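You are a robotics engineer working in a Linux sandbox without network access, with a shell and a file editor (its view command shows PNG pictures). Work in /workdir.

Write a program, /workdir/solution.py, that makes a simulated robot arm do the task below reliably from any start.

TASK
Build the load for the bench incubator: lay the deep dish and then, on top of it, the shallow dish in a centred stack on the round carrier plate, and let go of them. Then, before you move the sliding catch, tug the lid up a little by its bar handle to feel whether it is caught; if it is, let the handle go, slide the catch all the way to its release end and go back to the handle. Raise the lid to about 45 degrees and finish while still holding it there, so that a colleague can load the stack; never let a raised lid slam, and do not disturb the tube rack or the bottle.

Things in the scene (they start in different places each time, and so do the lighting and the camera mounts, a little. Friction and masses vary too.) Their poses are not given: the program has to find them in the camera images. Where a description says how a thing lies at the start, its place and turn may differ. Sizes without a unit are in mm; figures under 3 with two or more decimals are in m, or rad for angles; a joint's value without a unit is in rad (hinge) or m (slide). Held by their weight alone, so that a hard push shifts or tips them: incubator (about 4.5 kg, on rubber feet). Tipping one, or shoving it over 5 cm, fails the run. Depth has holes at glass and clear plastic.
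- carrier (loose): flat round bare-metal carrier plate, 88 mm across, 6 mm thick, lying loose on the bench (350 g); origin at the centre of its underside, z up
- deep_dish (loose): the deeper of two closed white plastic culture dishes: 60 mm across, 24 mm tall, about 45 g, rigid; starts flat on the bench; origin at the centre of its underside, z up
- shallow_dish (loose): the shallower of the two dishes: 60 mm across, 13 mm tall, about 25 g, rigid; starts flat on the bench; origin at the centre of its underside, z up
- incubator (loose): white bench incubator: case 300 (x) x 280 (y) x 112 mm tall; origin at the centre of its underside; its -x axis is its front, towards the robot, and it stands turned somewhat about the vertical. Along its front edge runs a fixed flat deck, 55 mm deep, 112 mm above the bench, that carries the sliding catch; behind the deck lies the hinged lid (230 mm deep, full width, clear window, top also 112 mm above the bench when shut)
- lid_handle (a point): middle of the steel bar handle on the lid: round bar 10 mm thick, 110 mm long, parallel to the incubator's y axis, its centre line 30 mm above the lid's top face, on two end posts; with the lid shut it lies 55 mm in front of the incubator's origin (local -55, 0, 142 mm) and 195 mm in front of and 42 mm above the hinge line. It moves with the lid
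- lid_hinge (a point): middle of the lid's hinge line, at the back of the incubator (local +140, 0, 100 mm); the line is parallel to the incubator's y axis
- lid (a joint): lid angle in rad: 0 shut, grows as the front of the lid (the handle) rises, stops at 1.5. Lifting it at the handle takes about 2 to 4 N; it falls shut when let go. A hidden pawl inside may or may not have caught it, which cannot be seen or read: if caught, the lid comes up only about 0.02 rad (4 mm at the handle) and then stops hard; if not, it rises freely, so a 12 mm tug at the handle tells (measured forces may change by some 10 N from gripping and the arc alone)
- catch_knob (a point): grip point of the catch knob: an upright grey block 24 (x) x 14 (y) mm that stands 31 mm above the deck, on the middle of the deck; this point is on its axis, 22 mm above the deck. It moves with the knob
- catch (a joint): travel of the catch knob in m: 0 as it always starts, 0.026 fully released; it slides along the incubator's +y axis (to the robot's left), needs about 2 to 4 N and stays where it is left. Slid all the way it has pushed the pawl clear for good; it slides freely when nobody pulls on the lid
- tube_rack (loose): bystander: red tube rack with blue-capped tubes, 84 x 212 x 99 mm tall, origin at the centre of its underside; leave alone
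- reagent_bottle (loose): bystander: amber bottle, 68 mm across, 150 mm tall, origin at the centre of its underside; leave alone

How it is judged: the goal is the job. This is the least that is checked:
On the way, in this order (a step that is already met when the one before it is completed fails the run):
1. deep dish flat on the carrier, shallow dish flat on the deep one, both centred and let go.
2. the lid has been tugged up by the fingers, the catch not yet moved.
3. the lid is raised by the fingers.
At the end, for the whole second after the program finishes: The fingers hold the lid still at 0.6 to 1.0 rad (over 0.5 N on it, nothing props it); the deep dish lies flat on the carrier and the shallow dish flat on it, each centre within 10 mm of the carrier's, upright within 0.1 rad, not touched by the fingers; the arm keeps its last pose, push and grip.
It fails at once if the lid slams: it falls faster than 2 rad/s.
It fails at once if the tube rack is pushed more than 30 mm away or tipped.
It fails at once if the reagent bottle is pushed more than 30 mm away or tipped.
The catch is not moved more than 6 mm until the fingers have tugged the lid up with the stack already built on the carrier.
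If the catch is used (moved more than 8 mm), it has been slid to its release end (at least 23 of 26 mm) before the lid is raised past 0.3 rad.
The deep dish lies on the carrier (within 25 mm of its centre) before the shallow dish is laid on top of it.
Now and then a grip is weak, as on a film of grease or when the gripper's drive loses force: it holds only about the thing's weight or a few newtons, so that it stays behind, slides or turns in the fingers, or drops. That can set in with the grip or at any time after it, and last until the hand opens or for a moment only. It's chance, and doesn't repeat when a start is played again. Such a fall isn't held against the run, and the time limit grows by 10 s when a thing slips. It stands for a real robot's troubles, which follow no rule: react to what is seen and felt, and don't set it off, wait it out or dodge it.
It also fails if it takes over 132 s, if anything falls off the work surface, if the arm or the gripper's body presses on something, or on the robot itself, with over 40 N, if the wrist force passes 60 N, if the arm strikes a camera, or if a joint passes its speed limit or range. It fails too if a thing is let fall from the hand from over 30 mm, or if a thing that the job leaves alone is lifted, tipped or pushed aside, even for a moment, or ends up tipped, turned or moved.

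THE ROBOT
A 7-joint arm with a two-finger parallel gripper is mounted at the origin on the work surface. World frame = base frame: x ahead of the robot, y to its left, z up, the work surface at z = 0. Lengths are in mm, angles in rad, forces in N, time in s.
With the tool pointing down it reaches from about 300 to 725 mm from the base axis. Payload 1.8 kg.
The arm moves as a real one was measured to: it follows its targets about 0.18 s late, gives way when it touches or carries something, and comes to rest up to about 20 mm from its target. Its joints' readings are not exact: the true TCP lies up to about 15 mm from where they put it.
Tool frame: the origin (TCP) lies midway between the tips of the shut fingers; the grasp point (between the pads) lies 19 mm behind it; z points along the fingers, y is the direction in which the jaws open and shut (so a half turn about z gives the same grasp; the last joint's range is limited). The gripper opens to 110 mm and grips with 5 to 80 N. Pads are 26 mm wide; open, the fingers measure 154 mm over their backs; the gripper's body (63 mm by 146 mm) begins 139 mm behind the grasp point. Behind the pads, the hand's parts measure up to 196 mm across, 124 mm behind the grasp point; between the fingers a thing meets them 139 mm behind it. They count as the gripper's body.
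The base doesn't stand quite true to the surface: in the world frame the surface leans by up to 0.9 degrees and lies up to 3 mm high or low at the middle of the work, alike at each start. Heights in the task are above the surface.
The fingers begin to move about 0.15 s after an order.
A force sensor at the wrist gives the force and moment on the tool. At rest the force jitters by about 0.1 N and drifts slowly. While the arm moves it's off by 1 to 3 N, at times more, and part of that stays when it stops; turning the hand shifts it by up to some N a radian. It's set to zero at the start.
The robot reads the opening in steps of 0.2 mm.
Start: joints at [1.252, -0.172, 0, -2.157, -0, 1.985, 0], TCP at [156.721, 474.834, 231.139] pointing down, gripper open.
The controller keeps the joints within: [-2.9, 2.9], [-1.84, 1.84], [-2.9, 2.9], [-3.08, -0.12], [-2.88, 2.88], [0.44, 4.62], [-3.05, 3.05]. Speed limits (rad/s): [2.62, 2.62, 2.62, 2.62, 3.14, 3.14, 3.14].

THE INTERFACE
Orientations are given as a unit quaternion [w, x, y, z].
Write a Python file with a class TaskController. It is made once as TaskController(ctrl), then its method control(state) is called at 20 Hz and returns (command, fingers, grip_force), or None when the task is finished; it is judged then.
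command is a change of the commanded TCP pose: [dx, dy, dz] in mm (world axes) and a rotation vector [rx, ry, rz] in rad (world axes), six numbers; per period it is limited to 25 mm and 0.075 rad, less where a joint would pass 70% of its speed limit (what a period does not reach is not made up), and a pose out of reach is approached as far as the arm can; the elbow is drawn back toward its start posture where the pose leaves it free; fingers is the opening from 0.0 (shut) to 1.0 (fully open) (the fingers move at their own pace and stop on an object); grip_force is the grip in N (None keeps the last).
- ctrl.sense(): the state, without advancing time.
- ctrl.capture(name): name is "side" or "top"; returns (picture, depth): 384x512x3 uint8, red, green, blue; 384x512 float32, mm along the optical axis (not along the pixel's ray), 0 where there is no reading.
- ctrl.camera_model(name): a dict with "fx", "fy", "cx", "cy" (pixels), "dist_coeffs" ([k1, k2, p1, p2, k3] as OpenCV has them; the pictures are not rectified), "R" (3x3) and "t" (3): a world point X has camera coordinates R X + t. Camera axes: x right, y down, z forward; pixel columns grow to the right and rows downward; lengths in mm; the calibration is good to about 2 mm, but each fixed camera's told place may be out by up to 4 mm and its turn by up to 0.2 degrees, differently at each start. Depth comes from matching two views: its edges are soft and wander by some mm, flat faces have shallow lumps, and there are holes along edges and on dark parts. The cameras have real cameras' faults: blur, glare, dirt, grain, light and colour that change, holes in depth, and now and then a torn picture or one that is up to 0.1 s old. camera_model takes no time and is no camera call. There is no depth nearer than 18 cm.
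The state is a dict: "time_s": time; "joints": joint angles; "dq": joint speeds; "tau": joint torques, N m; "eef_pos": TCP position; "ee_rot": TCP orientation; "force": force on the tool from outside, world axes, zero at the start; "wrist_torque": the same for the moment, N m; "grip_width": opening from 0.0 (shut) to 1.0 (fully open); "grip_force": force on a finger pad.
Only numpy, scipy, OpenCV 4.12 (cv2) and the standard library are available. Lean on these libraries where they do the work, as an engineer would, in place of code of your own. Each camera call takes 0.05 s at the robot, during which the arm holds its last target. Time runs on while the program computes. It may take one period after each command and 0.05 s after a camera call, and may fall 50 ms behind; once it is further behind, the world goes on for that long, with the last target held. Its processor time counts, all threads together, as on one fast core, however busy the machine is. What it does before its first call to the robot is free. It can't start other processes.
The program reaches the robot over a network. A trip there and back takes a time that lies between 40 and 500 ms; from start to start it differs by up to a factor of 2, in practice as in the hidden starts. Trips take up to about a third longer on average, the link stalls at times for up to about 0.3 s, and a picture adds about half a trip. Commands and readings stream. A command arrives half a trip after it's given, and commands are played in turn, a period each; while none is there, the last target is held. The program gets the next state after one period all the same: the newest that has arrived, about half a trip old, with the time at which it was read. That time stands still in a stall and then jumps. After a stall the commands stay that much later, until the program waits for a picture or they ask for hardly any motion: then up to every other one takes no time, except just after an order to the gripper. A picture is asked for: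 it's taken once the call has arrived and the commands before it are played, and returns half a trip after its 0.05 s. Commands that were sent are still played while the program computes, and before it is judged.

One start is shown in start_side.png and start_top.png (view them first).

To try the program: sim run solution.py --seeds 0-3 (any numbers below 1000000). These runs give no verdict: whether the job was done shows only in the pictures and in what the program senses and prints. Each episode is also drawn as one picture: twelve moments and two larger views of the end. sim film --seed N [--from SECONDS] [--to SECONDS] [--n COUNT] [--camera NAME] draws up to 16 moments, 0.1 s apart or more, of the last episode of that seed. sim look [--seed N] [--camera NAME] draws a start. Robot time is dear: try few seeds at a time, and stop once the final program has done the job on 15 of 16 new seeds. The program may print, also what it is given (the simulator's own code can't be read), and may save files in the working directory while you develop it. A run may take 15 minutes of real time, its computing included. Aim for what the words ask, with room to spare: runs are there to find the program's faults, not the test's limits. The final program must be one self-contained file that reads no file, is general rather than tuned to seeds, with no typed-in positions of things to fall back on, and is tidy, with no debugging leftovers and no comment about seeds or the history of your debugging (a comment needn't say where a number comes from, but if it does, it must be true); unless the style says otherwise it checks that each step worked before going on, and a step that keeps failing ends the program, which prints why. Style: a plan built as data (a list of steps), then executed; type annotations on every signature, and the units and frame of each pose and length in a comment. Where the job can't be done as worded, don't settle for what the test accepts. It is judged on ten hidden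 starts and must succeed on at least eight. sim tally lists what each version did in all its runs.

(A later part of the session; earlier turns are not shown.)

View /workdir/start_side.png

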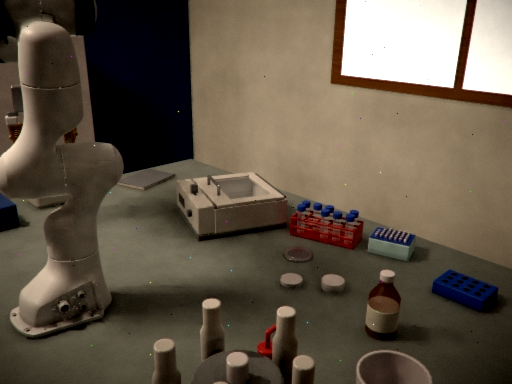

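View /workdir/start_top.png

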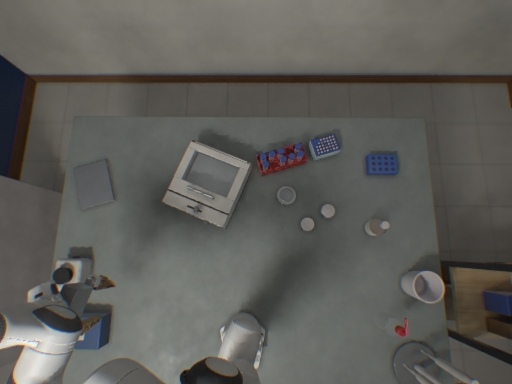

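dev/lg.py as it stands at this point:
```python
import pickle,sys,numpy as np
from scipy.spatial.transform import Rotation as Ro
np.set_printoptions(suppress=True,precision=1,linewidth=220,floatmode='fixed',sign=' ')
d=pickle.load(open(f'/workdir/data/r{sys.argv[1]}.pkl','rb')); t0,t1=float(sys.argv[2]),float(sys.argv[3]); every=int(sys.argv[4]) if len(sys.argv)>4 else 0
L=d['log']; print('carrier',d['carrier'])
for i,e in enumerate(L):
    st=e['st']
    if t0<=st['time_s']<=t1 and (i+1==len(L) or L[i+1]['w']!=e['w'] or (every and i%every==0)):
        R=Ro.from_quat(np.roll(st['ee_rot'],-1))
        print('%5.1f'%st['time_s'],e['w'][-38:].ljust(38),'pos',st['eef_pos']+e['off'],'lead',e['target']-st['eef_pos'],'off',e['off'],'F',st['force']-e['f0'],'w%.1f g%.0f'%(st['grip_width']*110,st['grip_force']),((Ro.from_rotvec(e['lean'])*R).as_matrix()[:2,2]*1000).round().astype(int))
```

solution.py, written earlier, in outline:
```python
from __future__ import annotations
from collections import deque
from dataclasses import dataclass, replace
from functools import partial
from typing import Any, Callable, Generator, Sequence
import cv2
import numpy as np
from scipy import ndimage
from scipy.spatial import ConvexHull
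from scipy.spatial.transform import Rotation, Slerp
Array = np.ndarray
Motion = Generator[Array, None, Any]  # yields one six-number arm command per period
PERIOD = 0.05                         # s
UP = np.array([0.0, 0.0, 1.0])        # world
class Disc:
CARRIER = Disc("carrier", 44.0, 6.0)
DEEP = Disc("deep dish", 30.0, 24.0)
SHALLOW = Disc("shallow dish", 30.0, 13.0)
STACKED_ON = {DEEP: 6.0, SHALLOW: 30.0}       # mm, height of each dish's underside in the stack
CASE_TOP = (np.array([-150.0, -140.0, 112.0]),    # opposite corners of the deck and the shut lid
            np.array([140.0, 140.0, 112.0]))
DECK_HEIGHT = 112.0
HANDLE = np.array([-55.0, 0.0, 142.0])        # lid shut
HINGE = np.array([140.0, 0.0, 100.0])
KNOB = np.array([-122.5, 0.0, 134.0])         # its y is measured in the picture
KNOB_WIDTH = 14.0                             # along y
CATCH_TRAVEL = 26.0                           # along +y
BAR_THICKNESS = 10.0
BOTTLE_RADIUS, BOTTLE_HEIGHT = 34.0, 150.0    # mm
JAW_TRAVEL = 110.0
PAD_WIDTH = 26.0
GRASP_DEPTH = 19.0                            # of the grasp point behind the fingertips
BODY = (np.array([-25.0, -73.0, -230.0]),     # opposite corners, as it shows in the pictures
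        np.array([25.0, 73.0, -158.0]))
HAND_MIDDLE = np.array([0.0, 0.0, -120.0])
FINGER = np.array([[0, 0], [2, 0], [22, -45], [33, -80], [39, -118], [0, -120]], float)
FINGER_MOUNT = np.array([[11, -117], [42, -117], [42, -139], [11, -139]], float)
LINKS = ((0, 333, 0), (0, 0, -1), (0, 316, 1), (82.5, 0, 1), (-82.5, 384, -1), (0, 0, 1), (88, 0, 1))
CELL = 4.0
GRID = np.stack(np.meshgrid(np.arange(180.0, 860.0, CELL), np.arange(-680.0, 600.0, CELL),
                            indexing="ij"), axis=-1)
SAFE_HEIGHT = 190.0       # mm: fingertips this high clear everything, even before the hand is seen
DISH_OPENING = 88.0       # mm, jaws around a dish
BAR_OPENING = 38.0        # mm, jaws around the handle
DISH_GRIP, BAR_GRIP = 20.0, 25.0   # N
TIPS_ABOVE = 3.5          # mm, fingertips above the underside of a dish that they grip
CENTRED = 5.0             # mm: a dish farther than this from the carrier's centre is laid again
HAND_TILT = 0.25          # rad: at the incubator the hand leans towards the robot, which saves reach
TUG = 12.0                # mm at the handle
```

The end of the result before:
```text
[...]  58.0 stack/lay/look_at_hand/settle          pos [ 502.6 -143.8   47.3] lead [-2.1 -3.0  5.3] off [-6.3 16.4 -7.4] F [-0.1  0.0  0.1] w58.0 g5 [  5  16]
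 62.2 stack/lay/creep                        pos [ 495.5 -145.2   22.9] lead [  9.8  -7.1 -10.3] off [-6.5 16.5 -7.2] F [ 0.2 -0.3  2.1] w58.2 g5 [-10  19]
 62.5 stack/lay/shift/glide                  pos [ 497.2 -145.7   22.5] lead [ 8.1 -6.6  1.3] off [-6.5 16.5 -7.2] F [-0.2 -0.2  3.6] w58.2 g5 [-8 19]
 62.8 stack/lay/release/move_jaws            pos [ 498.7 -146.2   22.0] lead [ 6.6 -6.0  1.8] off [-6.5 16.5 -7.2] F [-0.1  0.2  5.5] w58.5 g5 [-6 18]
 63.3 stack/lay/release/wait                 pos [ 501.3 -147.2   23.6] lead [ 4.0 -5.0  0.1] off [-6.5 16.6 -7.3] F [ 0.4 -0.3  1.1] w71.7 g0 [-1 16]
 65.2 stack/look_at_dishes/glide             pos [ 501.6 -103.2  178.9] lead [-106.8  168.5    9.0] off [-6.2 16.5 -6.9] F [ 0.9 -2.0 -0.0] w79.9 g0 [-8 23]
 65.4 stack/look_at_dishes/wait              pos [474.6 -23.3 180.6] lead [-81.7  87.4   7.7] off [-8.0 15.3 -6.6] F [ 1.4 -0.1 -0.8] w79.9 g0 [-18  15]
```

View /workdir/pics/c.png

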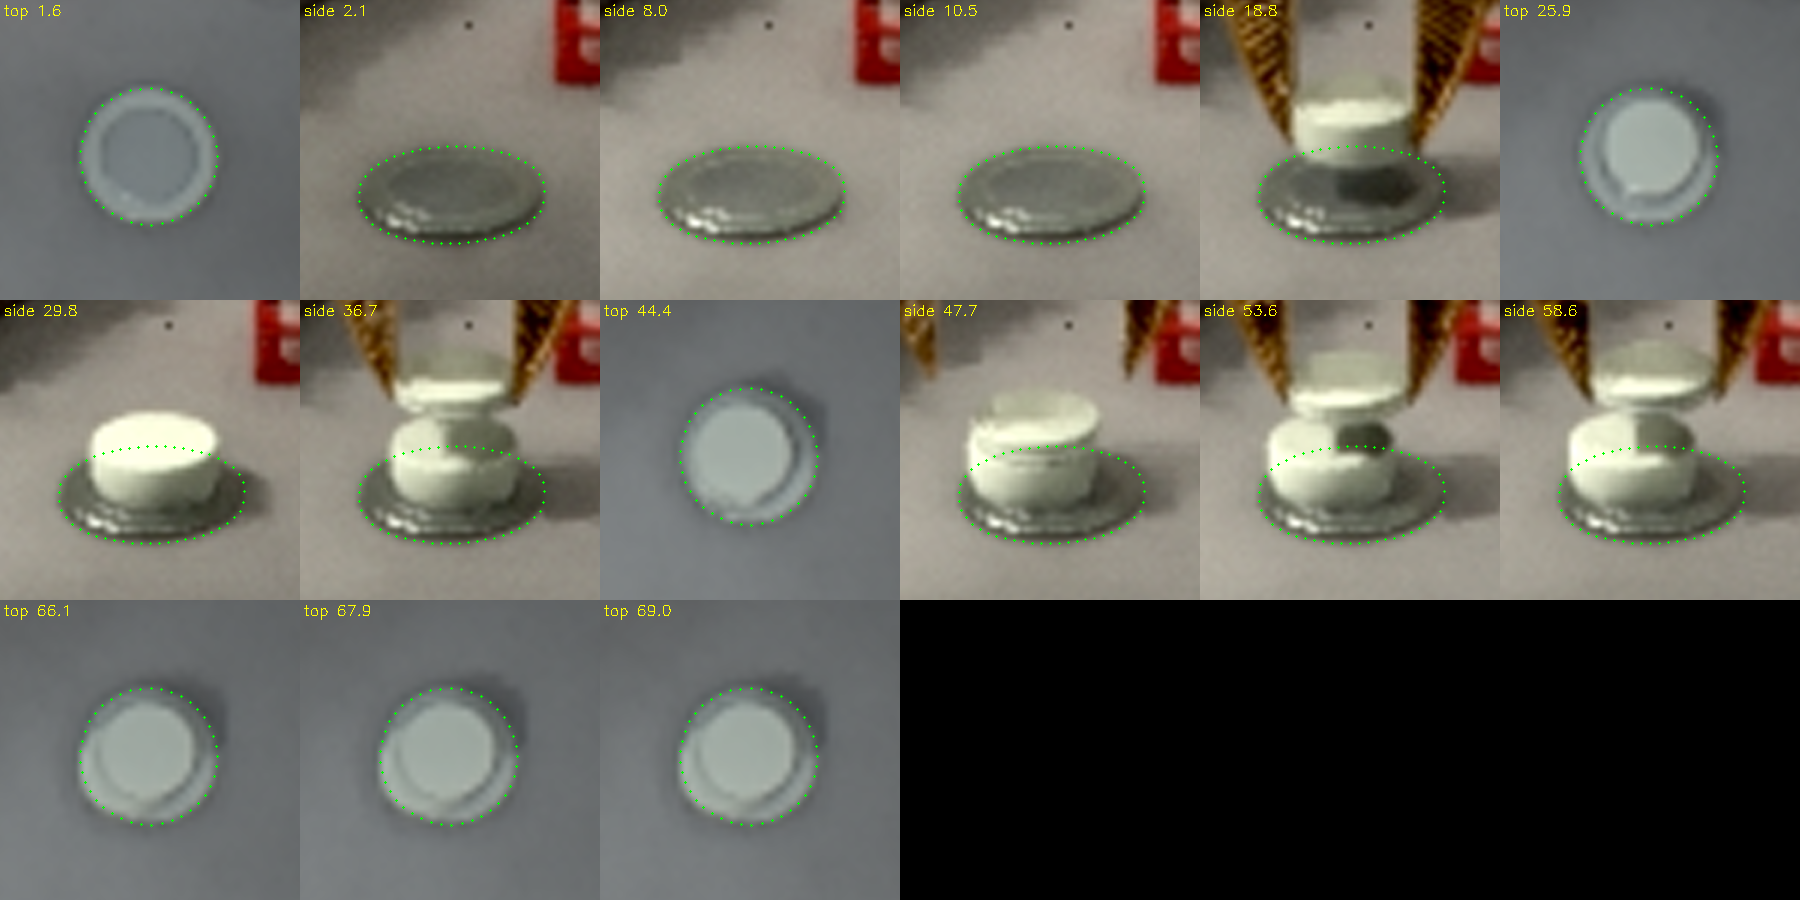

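```bash
cd /workdir/dev; cat > t4.py <<'E'
import sys; sys.path.insert(0,'/workdir')
import pickle; from solution import *
np.set_printoptions(suppress=True,precision=0,linewidth=220)
for tag in sys.argv[1:]:
  d=pickle.load(open(f'../data/r{tag}.pkl','rb')); cam=Camera('top',d['cam']['top']); b=find_bench(View(cam,[d['shots'][0][1],d['shots'][2][1]])); c=d['carrier']
  for n,r,st in d['shots'][4:]:
    if n!='top': continue
    v=View(cam,[r]); P=v.points; h=b.height(P); m=(h>20)&(h<55)&(np.linalg.norm(P[...,:2]-c[:2],axis=-1)<65)
    if m.sum()<50: continue
    D=np.array([heading(a) for a in np.arange(12)*np.pi/6]); E=(P[m]-c)@D.T; e=np.sort(E,0)[-4:].mean(0)
    top=b.point(c,np.median(h[m])); px,_,ct=v.match([cylinder(Disc('',30,0),top)],top,3)
    print(tag,'%.1f'%st['time_s'],e,e[:6]+e[6:],'h%.0f ct%.2f'%(np.median(h[m]),ct),[(p-c).round(1).tolist() for p in find_discs(v,b,30,9,55)])
E
python3 t4.py 38394 60458; python3 lg.py 60458 44 62 5
```

```text
38394 25.9 [29. 28. 26. 24. 24. 26. 28. 26. 25. 29. 30. 30.] [57. 54. 51. 54. 54. 56.] h28 ct1.90 [[141.6, -91.0, 3.9], [4.0, -0.4, 22.6]]
38394 44.4 [29. 32. 34. 37. 37. 36. 34. 28. 23. 23. 23. 24.] [63. 60. 57. 61. 60. 60.] h41 ct1.92 [[-2.9, 7.7, 36.0]]
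38394 66.1 [27. 28. 36. 43. 46. 44. 37. 30. 27. 24. 26. 27.] [64. 58. 63. 67. 72. 70.] h39 ct1.61 []
38394 67.9 [27. 28. 37. 43. 46. 44. 38. 31. 26. 24. 24. 25.] [65. 59. 63. 67. 70. 69.] h38 ct1.63 []
38394 69.0 [29. 31. 36. 43. 45. 44. 38. 31. 27. 24. 26. 26.] [66. 62. 63. 67. 71. 70.] h40 ct1.64 []
60458 26.1 [31. 29. 25. 22. 24. 23. 23. 27. 29. 30. 30. 31.] [54. 55. 55. 53. 54. 54.] h29 ct2.00 [[-88.3, -60.7, 5.8], [1.8, -4.1, 23.8], [226.8, -230.8, 45.0]]
60458 43.7 [29. 30. 28. 27. 27. 27. 27. 28. 29. 30. 30. 29.] [56. 58. 57. 57. 56. 56.] h41 ct2.07 [[1.3, 0.0, 36.3], [226.8, -230.8, 45.2]]
60458 55.1 [35. 31. 28. 27. 26. 27. 26. 28. 29. 30. 32. 35.] [61. 59. 58. 58. 58. 61.] h42 ct1.85 [[1.3, -0.1, 37.5], [227.1, -231.0, 44.2]]
60458 59.2 [30. 30. 28. 29. 28. 26. 25. 28. 29. 30. 29. 29.] [56. 58. 58. 59. 57. 56.] h42 ct1.99 [[1.5, -0.1, 36.8]]
carrier [ 569.5 -154.3    3.2]
 44.0 tug_lid/grasp_handle/hover/glide       pos [ 390.0   67.1  191.4] lead [21.6 24.0 -0.2] off [ 0.1  9.8 -2.2] F [ 0.0 -0.1  0.1] w79.9 g0 [-19  -2]
 44.3 tug_lid/grasp_handle/hover/glide       pos [ 390.0   67.3  191.5] lead [58.9 67.2 -2.2] off [ 0.1  9.8 -2.2] F [ 0.3 -0.0 -0.1] w79.9 g0 [-19  -1]
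 44.5 tug_lid/grasp_handle/hover/glide       pos [ 396.7   78.8  193.1] lead [ 84.8 105.2  -5.9] off [-0.1  9.7 -2.3] F [ 0.4  0.1  0.3] w39.3 g0 [ 5  2]
 44.7 tug_lid/grasp_handle/hover/glide       pos [ 420.7  109.4  190.9] lead [ 75.0 101.9  -5.2] off [-0.6  9.3 -2.8] F [-0.5 -1.0 -1.0] w38.1 g0 [77 -3]
 45.0 tug_lid/grasp_handle/hover/glide       pos [ 455.7  158.0  186.1] lead [ 43.9  54.4 -13.5] off [-1.2  8.8 -3.5] F [ 0.6  0.3  0.3] w38.1 g0 [ 165    0]
 45.1 tug_lid/grasp_handle/hover/glide       pos [ 463.6  171.1  184.9] lead [ 37.2  41.6 -16.6] off [-1.4  8.7 -3.7] F [ 0.2 -0.3  1.2] w38.1 g0 [ 184    5]
 45.2 g_lid/grasp_handle/look_at_hand/settle pos [ 477.6  196.6  182.2] lead [ 23.0  15.8 -14.1] off [-1.6  8.5 -4.0] F [-0.8 -0.0  0.6] w38.1 g0 [ 215   17]
 45.5 g_lid/grasp_handle/look_at_hand/settle pos [ 487.5  211.2  176.4] lead [12.9  1.1 -8.6] off [-1.8  8.4 -4.2] F [-0.9 -0.3  0.4] w38.1 g0 [ 231   23]
 45.8 g_lid/grasp_handle/look_at_hand/settle pos [ 491.7  211.3  166.7] lead [ 8.6  0.9  1.1] off [-1.8  8.3 -4.2] F [-0.5  0.5 -0.4] w38.1 g0 [ 230   23]
 46.0 g_lid/grasp_handle/look_at_hand/settle pos [ 492.0  211.2  163.9] lead [ 8.3  0.9  3.9] off [-1.8  8.3 -4.2] F [-0.4  0.1  0.1] w38.1 g0 [ 228   23]
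 46.7 tug_lid/grasp_handle/approach/creep    pos [ 493.6  211.9  164.7] lead [ 9.5  0.9  2.7] off [-0.4  8.6 -3.9] F [-0.0 -0.1  0.1] w38.1 g0 [ 227   28]
 46.9 tug_lid/grasp_handle/approach/creep    pos [ 493.6  211.9  164.7] lead [11.9  0.9 -1.9] off [-0.4  8.6 -3.9] F [-0.0 -0.1  0.0] w38.1 g0 [ 227   28]
 47.2 tug_lid/grasp_handle/approach/creep    pos [ 493.8  211.7  164.7] lead [14.0  1.3 -6.5] off [-0.4  8.6 -3.9] F [ 0.1  0.1 -0.0] w38.1 g0 [ 228   27]
 47.4 tug_lid/grasp_handle/approach/creep    pos [ 495.5  211.3  162.7] lead [14.0  2.0 -9.2] off [-0.4  8.5 -3.9] F [ 0.3  0.1  0.3] w38.1 g0 [ 229   27]
 47.7 tug_lid/grasp_handle/approach/creep    pos [ 497.6  211.1  157.4] lead [13.5  2.7 -8.6] off [-0.4  8.4 -3.9] F [-0.1  0.1  0.3] w38.1 g0 [ 229   27]
 47.9 tug_lid/grasp_handle/approach/creep    pos [ 499.3  211.3  152.5] lead [13.3  2.8 -8.5] off [-0.4  8.4 -4.0] F [ 0.6  0.2  0.2] w38.1 g0 [ 228   28]
 48.2 tug_lid/grasp_handle/approach/creep    pos [ 500.8  211.6  148.1] lead [13.2  2.6 -8.9] off [-0.4  8.3 -4.0] F [ 0.4 -0.2 -0.2] w38.1 g0 [ 228   28]
 48.4 tug_lid/grasp_handle/approach/creep    pos [ 502.4  211.9  143.4] lead [13.1  2.4 -9.0] off [-0.4  8.2 -4.0] F [ 0.2  0.1 -0.0] w38.1 g0 [ 228   28]
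 48.7 tug_lid/grasp_handle/approach/creep    pos [ 504.0  212.0  138.5] lead [12.7  2.5 -9.0] off [-0.5  8.1 -4.0] F [ 0.1 -0.2 -0.1] w38.1 g0 [ 228   28]
 48.9 tug_lid/grasp_handle/approach/creep    pos [ 505.0  212.0  135.4] lead [12.7  2.6 -9.7] off [-0.5  8.1 -4.0] F [-0.0 -0.2 -0.1] w38.1 g0 [ 227   28]
 48.9 tug_lid/grasp_handle/settle            pos [ 505.3  212.1  134.5] lead [12.4  2.6 -8.8] off [-0.5  8.0 -4.0] F [ 0.1 -0.1  0.0] w38.1 g0 [ 227   28]
 49.2 tug_lid/grasp_handle/settle            pos [ 506.8  212.2  129.6] lead [10.9  2.4 -3.9] off [-0.5  7.9 -4.0] F [-0.1  0.1  0.1] w38.1 g0 [ 227   28]
 49.4 tug_lid/grasp_handle/settle            pos [ 508.1  212.3  124.5] lead [ 9.5  2.1  1.1] off [-0.5  7.9 -4.0] F [-0.1 -0.2  0.2] w38.1 g0 [ 227   28]
 49.6 tug_lid/grasp_handle/settle            pos [ 508.2  212.4  123.1] lead [ 9.5  2.1  2.5] off [-0.5  7.8 -4.0] F [ 0.2  0.1  0.1] w38.1 g0 [ 226   28]
 49.7 tug_lid/grasp_handle/grasp/move_jaws   pos [ 508.2  212.4  123.1] lead [ 9.5  2.1  2.5] off [-0.5  7.8 -4.0] F [ 0.0 -0.0 -0.1] w38.1 g0 [ 226   28]
 49.9 tug_lid/grasp_handle/grasp/move_jaws   pos [ 508.2  212.5  123.2] lead [ 9.5  2.0  2.5] off [-0.5  7.8 -4.0] F [-0.1  0.1 -0.1] w38.1 g0 [ 226   28]
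 50.2 tug_lid/grasp_handle/grasp/move_jaws   pos [ 508.2  212.5  123.2] lead [ 9.5  2.0  2.5] off [-0.5  7.8 -4.0] F [-0.1 -0.1 -0.1] w37.1 g0 [ 226   28]
 50.2 tug_lid/grasp_handle/grasp/move_jaws   pos [ 508.2  212.5  123.2] lead [ 9.5  2.0  2.5] off [-0.5  7.8 -4.0] F [ 0.1 -0.0  0.0] w34.8 g0 [ 226   28]
 50.4 tug_lid/grasp_handle/grasp/wait        pos [ 508.2  212.5  123.2] lead [ 9.5  2.0  2.5] off [-0.5  7.8 -4.0] F [ 0.0 -0.1  0.2] w24.9 g0 [ 226   29]
 50.7 tug_lid/grasp_handle/grasp/wait        pos [ 512.3  212.7  124.7] lead [ 5.4  1.7  0.9] off [-0.5  7.8 -4.1] F [ 3.3  1.0 -1.8] w10.0 g1 [ 235   32]
 50.7 tug_lid/grasp_handle/grasp/wait        pos [ 513.2  212.8  124.7] lead [ 4.5  1.6  0.9] off [-0.4  7.8 -4.1] F [-1.0  0.3  2.6] w7.0 g19 [ 236   32]
 50.9 tug_lid/tug/creep                      pos [ 513.3  212.9  124.7] lead [ 5.0  1.5  2.8] off [-0.4  7.8 -4.1] F [-1.4 -1.3  2.3] w7.0 g25 [ 236   32]
 51.1 tug_lid/tug/creep                      pos [ 513.3  212.9  124.7] lead [ 5.6  1.5  5.2] off [-0.4  7.8 -4.1] F [-1.5 -1.4  2.4] w7.0 g25 [ 236   32]
 51.4 tug_lid/tug/creep                      pos [ 513.3  212.9  124.7] lead [ 6.2  1.5  7.7] off [-0.4  7.8 -4.1] F [-1.3 -1.4  2.0] w7.0 g25 [ 236   33]
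 51.7 tug_lid/tug/creep                      pos [ 513.3  212.9  124.8] lead [  6.8   1.5  10.0] off [-0.4  7.8 -4.1] F [-1.7 -1.4  1.5] w7.0 g25 [ 236   33]
 51.9 tug_lid/tug/creep                      pos [ 513.3  212.9  124.9] lead [  7.3   1.5  12.3] off [-0.4  7.8 -4.1] F [-1.0 -1.1 -0.9] w7.0 g25 [ 236   33]
 52.2 tug_lid/tug/creep                      pos [ 513.4  212.9  125.0] lead [  7.9   1.6  14.6] off [-0.4  7.8 -4.1] F [ 0.1 -0.5 -2.8] w7.0 g25 [ 235   33]
 52.4 tug_lid/tug/creep                      pos [ 513.6  212.9  125.9] lead [  8.3   1.6  16.1] off [-0.4  7.8 -4.1] F [-0.4 -0.9 -2.6] w7.0 g25 [ 234   32]
 52.7 tug_lid/tug/creep                      pos [ 513.9  212.8  127.3] lead [  8.6   1.7  17.2] off [-0.5  7.8 -4.1] F [-0.5 -0.8 -2.9] w7.0 g25 [ 232   30]
 52.9 tug_lid/tug/creep                      pos [ 514.2  212.8  128.6] lead [  8.9   1.8  18.3] off [-0.5  7.9 -4.1] F [-0.9 -0.9 -2.6] w7.0 g25 [ 229   29]
 53.2 tug_lid/tug/creep                      pos [ 514.5  212.7  130.0] lead [  9.2   1.9  19.4] off [-0.5  7.9 -4.1] F [-1.3 -0.8 -2.4] w7.0 g25 [ 227   27]
 53.4 tug_lid/tug/creep                      pos [ 514.9  212.7  131.3] lead [  9.4   2.0  20.5] off [-0.5  8.0 -4.1] F [-1.6 -0.7 -2.6] w7.0 g25 [ 226   26]
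 53.7 tug_lid/tug/creep                      pos [ 515.2  212.7  132.5] lead [  9.7   2.1  21.7] off [-0.5  8.0 -4.1] F [-1.8 -0.7 -2.6] w7.0 g25 [ 224   24]
 53.8 tug_lid/tug/creep                      pos [ 515.4  212.7  133.3] lead [  9.9   2.1  22.3] off [-0.5  8.0 -4.1] F [-2.3 -0.9 -2.6] w7.0 g25 [ 223   23]
 53.9 tug_lid/tug/settle                     pos [ 515.5  212.6  133.9] lead [  9.7   2.2  21.7] off [-0.5  8.1 -4.1] F [-2.3 -1.1 -2.3] w7.0 g25 [ 222   23]
 54.2 tug_lid/tug/settle                     pos [ 516.0  212.6  135.6] lead [  9.3   2.2  20.0] off [-0.5  8.1 -4.2] F [-2.6 -1.4 -2.4] w7.0 g25 [ 221   21]
 54.4 tug_lid/tug/settle                     pos [ 516.5  212.6  137.5] lead [  8.7   2.3  18.1] off [-0.5  8.1 -4.2] F [-2.4 -1.0 -2.5] w7.0 g25 [ 220   21]
 54.6 tug_lid/tug/settle                     pos [ 516.8  212.6  138.3] lead [  8.5   2.3  17.3] off [-0.5  8.2 -4.2] F [-2.3 -0.8 -2.4] w7.0 g25 [ 221   21]
 55.2 raise_lid/swing_lid                    pos [ 516.8  212.6  138.3] lead [  8.6   2.3  17.6] off [-0.5  8.2 -4.2] F [-2.4 -1.0 -2.5] w7.0 g25 [ 221   21]
 55.4 raise_lid/swing_lid                    pos [ 516.8  212.6  138.3] lead [ 10.1   2.4  21.5] off [-0.5  8.2 -4.2] F [-2.4 -1.0 -2.5] w7.0 g25 [ 221   21]
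 55.7 raise_lid/swing_lid                    pos [ 516.9  212.6  138.5] lead [ 13.5   2.5  29.1] off [-0.5  8.2 -4.2] F [-2.4 -0.8 -2.5] w7.0 g25 [ 221   21]
 55.9 raise_lid/swing_lid                    pos [ 517.4  212.6  140.3] lead [ 18.4   2.8  38.2] off [-0.5  8.2 -4.2] F [-2.6 -0.9 -2.8] w7.0 g25 [ 220   20]
 56.2 raise_lid/swing_lid                    pos [ 519.6  212.6  146.8] lead [ 24.0   3.2  44.5] off [-0.5  8.4 -4.2] F [-3.2 -1.0 -2.8] w7.0 g25 [ 219   17]
 56.4 raise_lid/swing_lid                    pos [ 523.2  212.6  156.5] lead [ 30.1   3.9  48.6] off [-0.4  8.6 -4.3] F [-3.8 -1.2 -2.2] w7.0 g25 [ 219   14]
 56.7 raise_lid/swing_lid                    pos [ 529.5  212.6  170.3] lead [ 35.1   4.6  48.0] off [-0.4  8.9 -4.4] F [-3.9 -1.1 -1.0] w7.0 g25 [ 219   10]
 56.9 raise_lid/swing_lid                    pos [ 536.8  212.8  183.9] lead [ 39.8   5.3  46.2] off [-0.3  9.2 -4.5] F [-3.2 -0.4 -2.0] w7.0 g25 [ 223    8]
 57.1 raise_lid/swing_lid                    pos [ 546.5  213.1  199.1] lead [ 41.7   5.8  40.6] off [-0.2  9.5 -4.6] F [-1.9  0.0 -2.8] w7.0 g25 [ 233   11]
 57.4 raise_lid/swing_lid                    pos [ 560.2  213.6  216.4] lead [ 37.9   6.2  30.3] off [-0.1  9.9 -4.8] F [-2.5 -0.9 -1.3] w7.0 g25 [ 236   12]
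 57.7 raise_lid/swing_lid                    pos [ 571.3  214.1  228.1] lead [ 33.9   6.5  23.2] off [-0.0 10.3 -4.9] F [-4.2 -1.3 -0.7] w7.0 g25 [ 234   11]
 57.9 raise_lid/swing_lid                    pos [ 577.9  214.4  234.0] lead [ 30.8   6.6  19.3] off [-0.0 10.5 -5.0] F [-3.2 -1.8 -0.7] w7.0 g25 [ 234   11]
 58.1 raise_lid/swing_lid                    pos [ 584.8  214.7  240.0] lead [ 24.3   6.5  13.5] off [ 0.0 10.7 -5.0] F [-3.2 -1.7  0.1] w7.0 g25 [ 234   10]
 58.2 raise_lid/settle                       pos [ 588.8  214.8  243.0] lead [ 20.4   6.4  10.4] off [ 0.1 10.8 -5.1] F [-4.0 -1.8  1.2] w7.0 g25 [ 234   10]
 58.5 raise_lid/settle                       pos [ 594.2  215.1  247.1] lead [ 14.9   6.3   6.3] off [ 0.1 10.9 -5.2] F [-4.0 -1.9  1.4] w7.0 g25 [ 234    9]
 58.7 raise_lid/settle                       pos [ 595.8  215.1  248.1] lead [ 13.4   6.3   5.2] off [ 0.1 10.9 -5.2] F [-4.1 -2.0  1.0] w7.0 g25 [ 234    9]
 59.5 raise_lid/wait                         pos [ 595.8  215.1  248.1] lead [ 13.4   6.3   5.2] off [ 0.1 10.9 -5.2] F [-3.9 -2.0  1.1] w7.0 g25 [ 234    8]
 59.7 raise_lid/wait                         pos [ 595.8  215.1  248.1] lead [ 13.4   6.3   5.2] off [ 0.1 10.9 -5.2] F [-3.9 -2.1  1.3] w7.0 g25 [ 234    8]
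 59.8                                        pos [ 595.8  215.1  248.1] lead [ 13.4   6.3   5.2] off [ 0.1 10.9 -5.2] F [-3.9 -2.0  1.2] w7.0 g25 [ 234    8]
```

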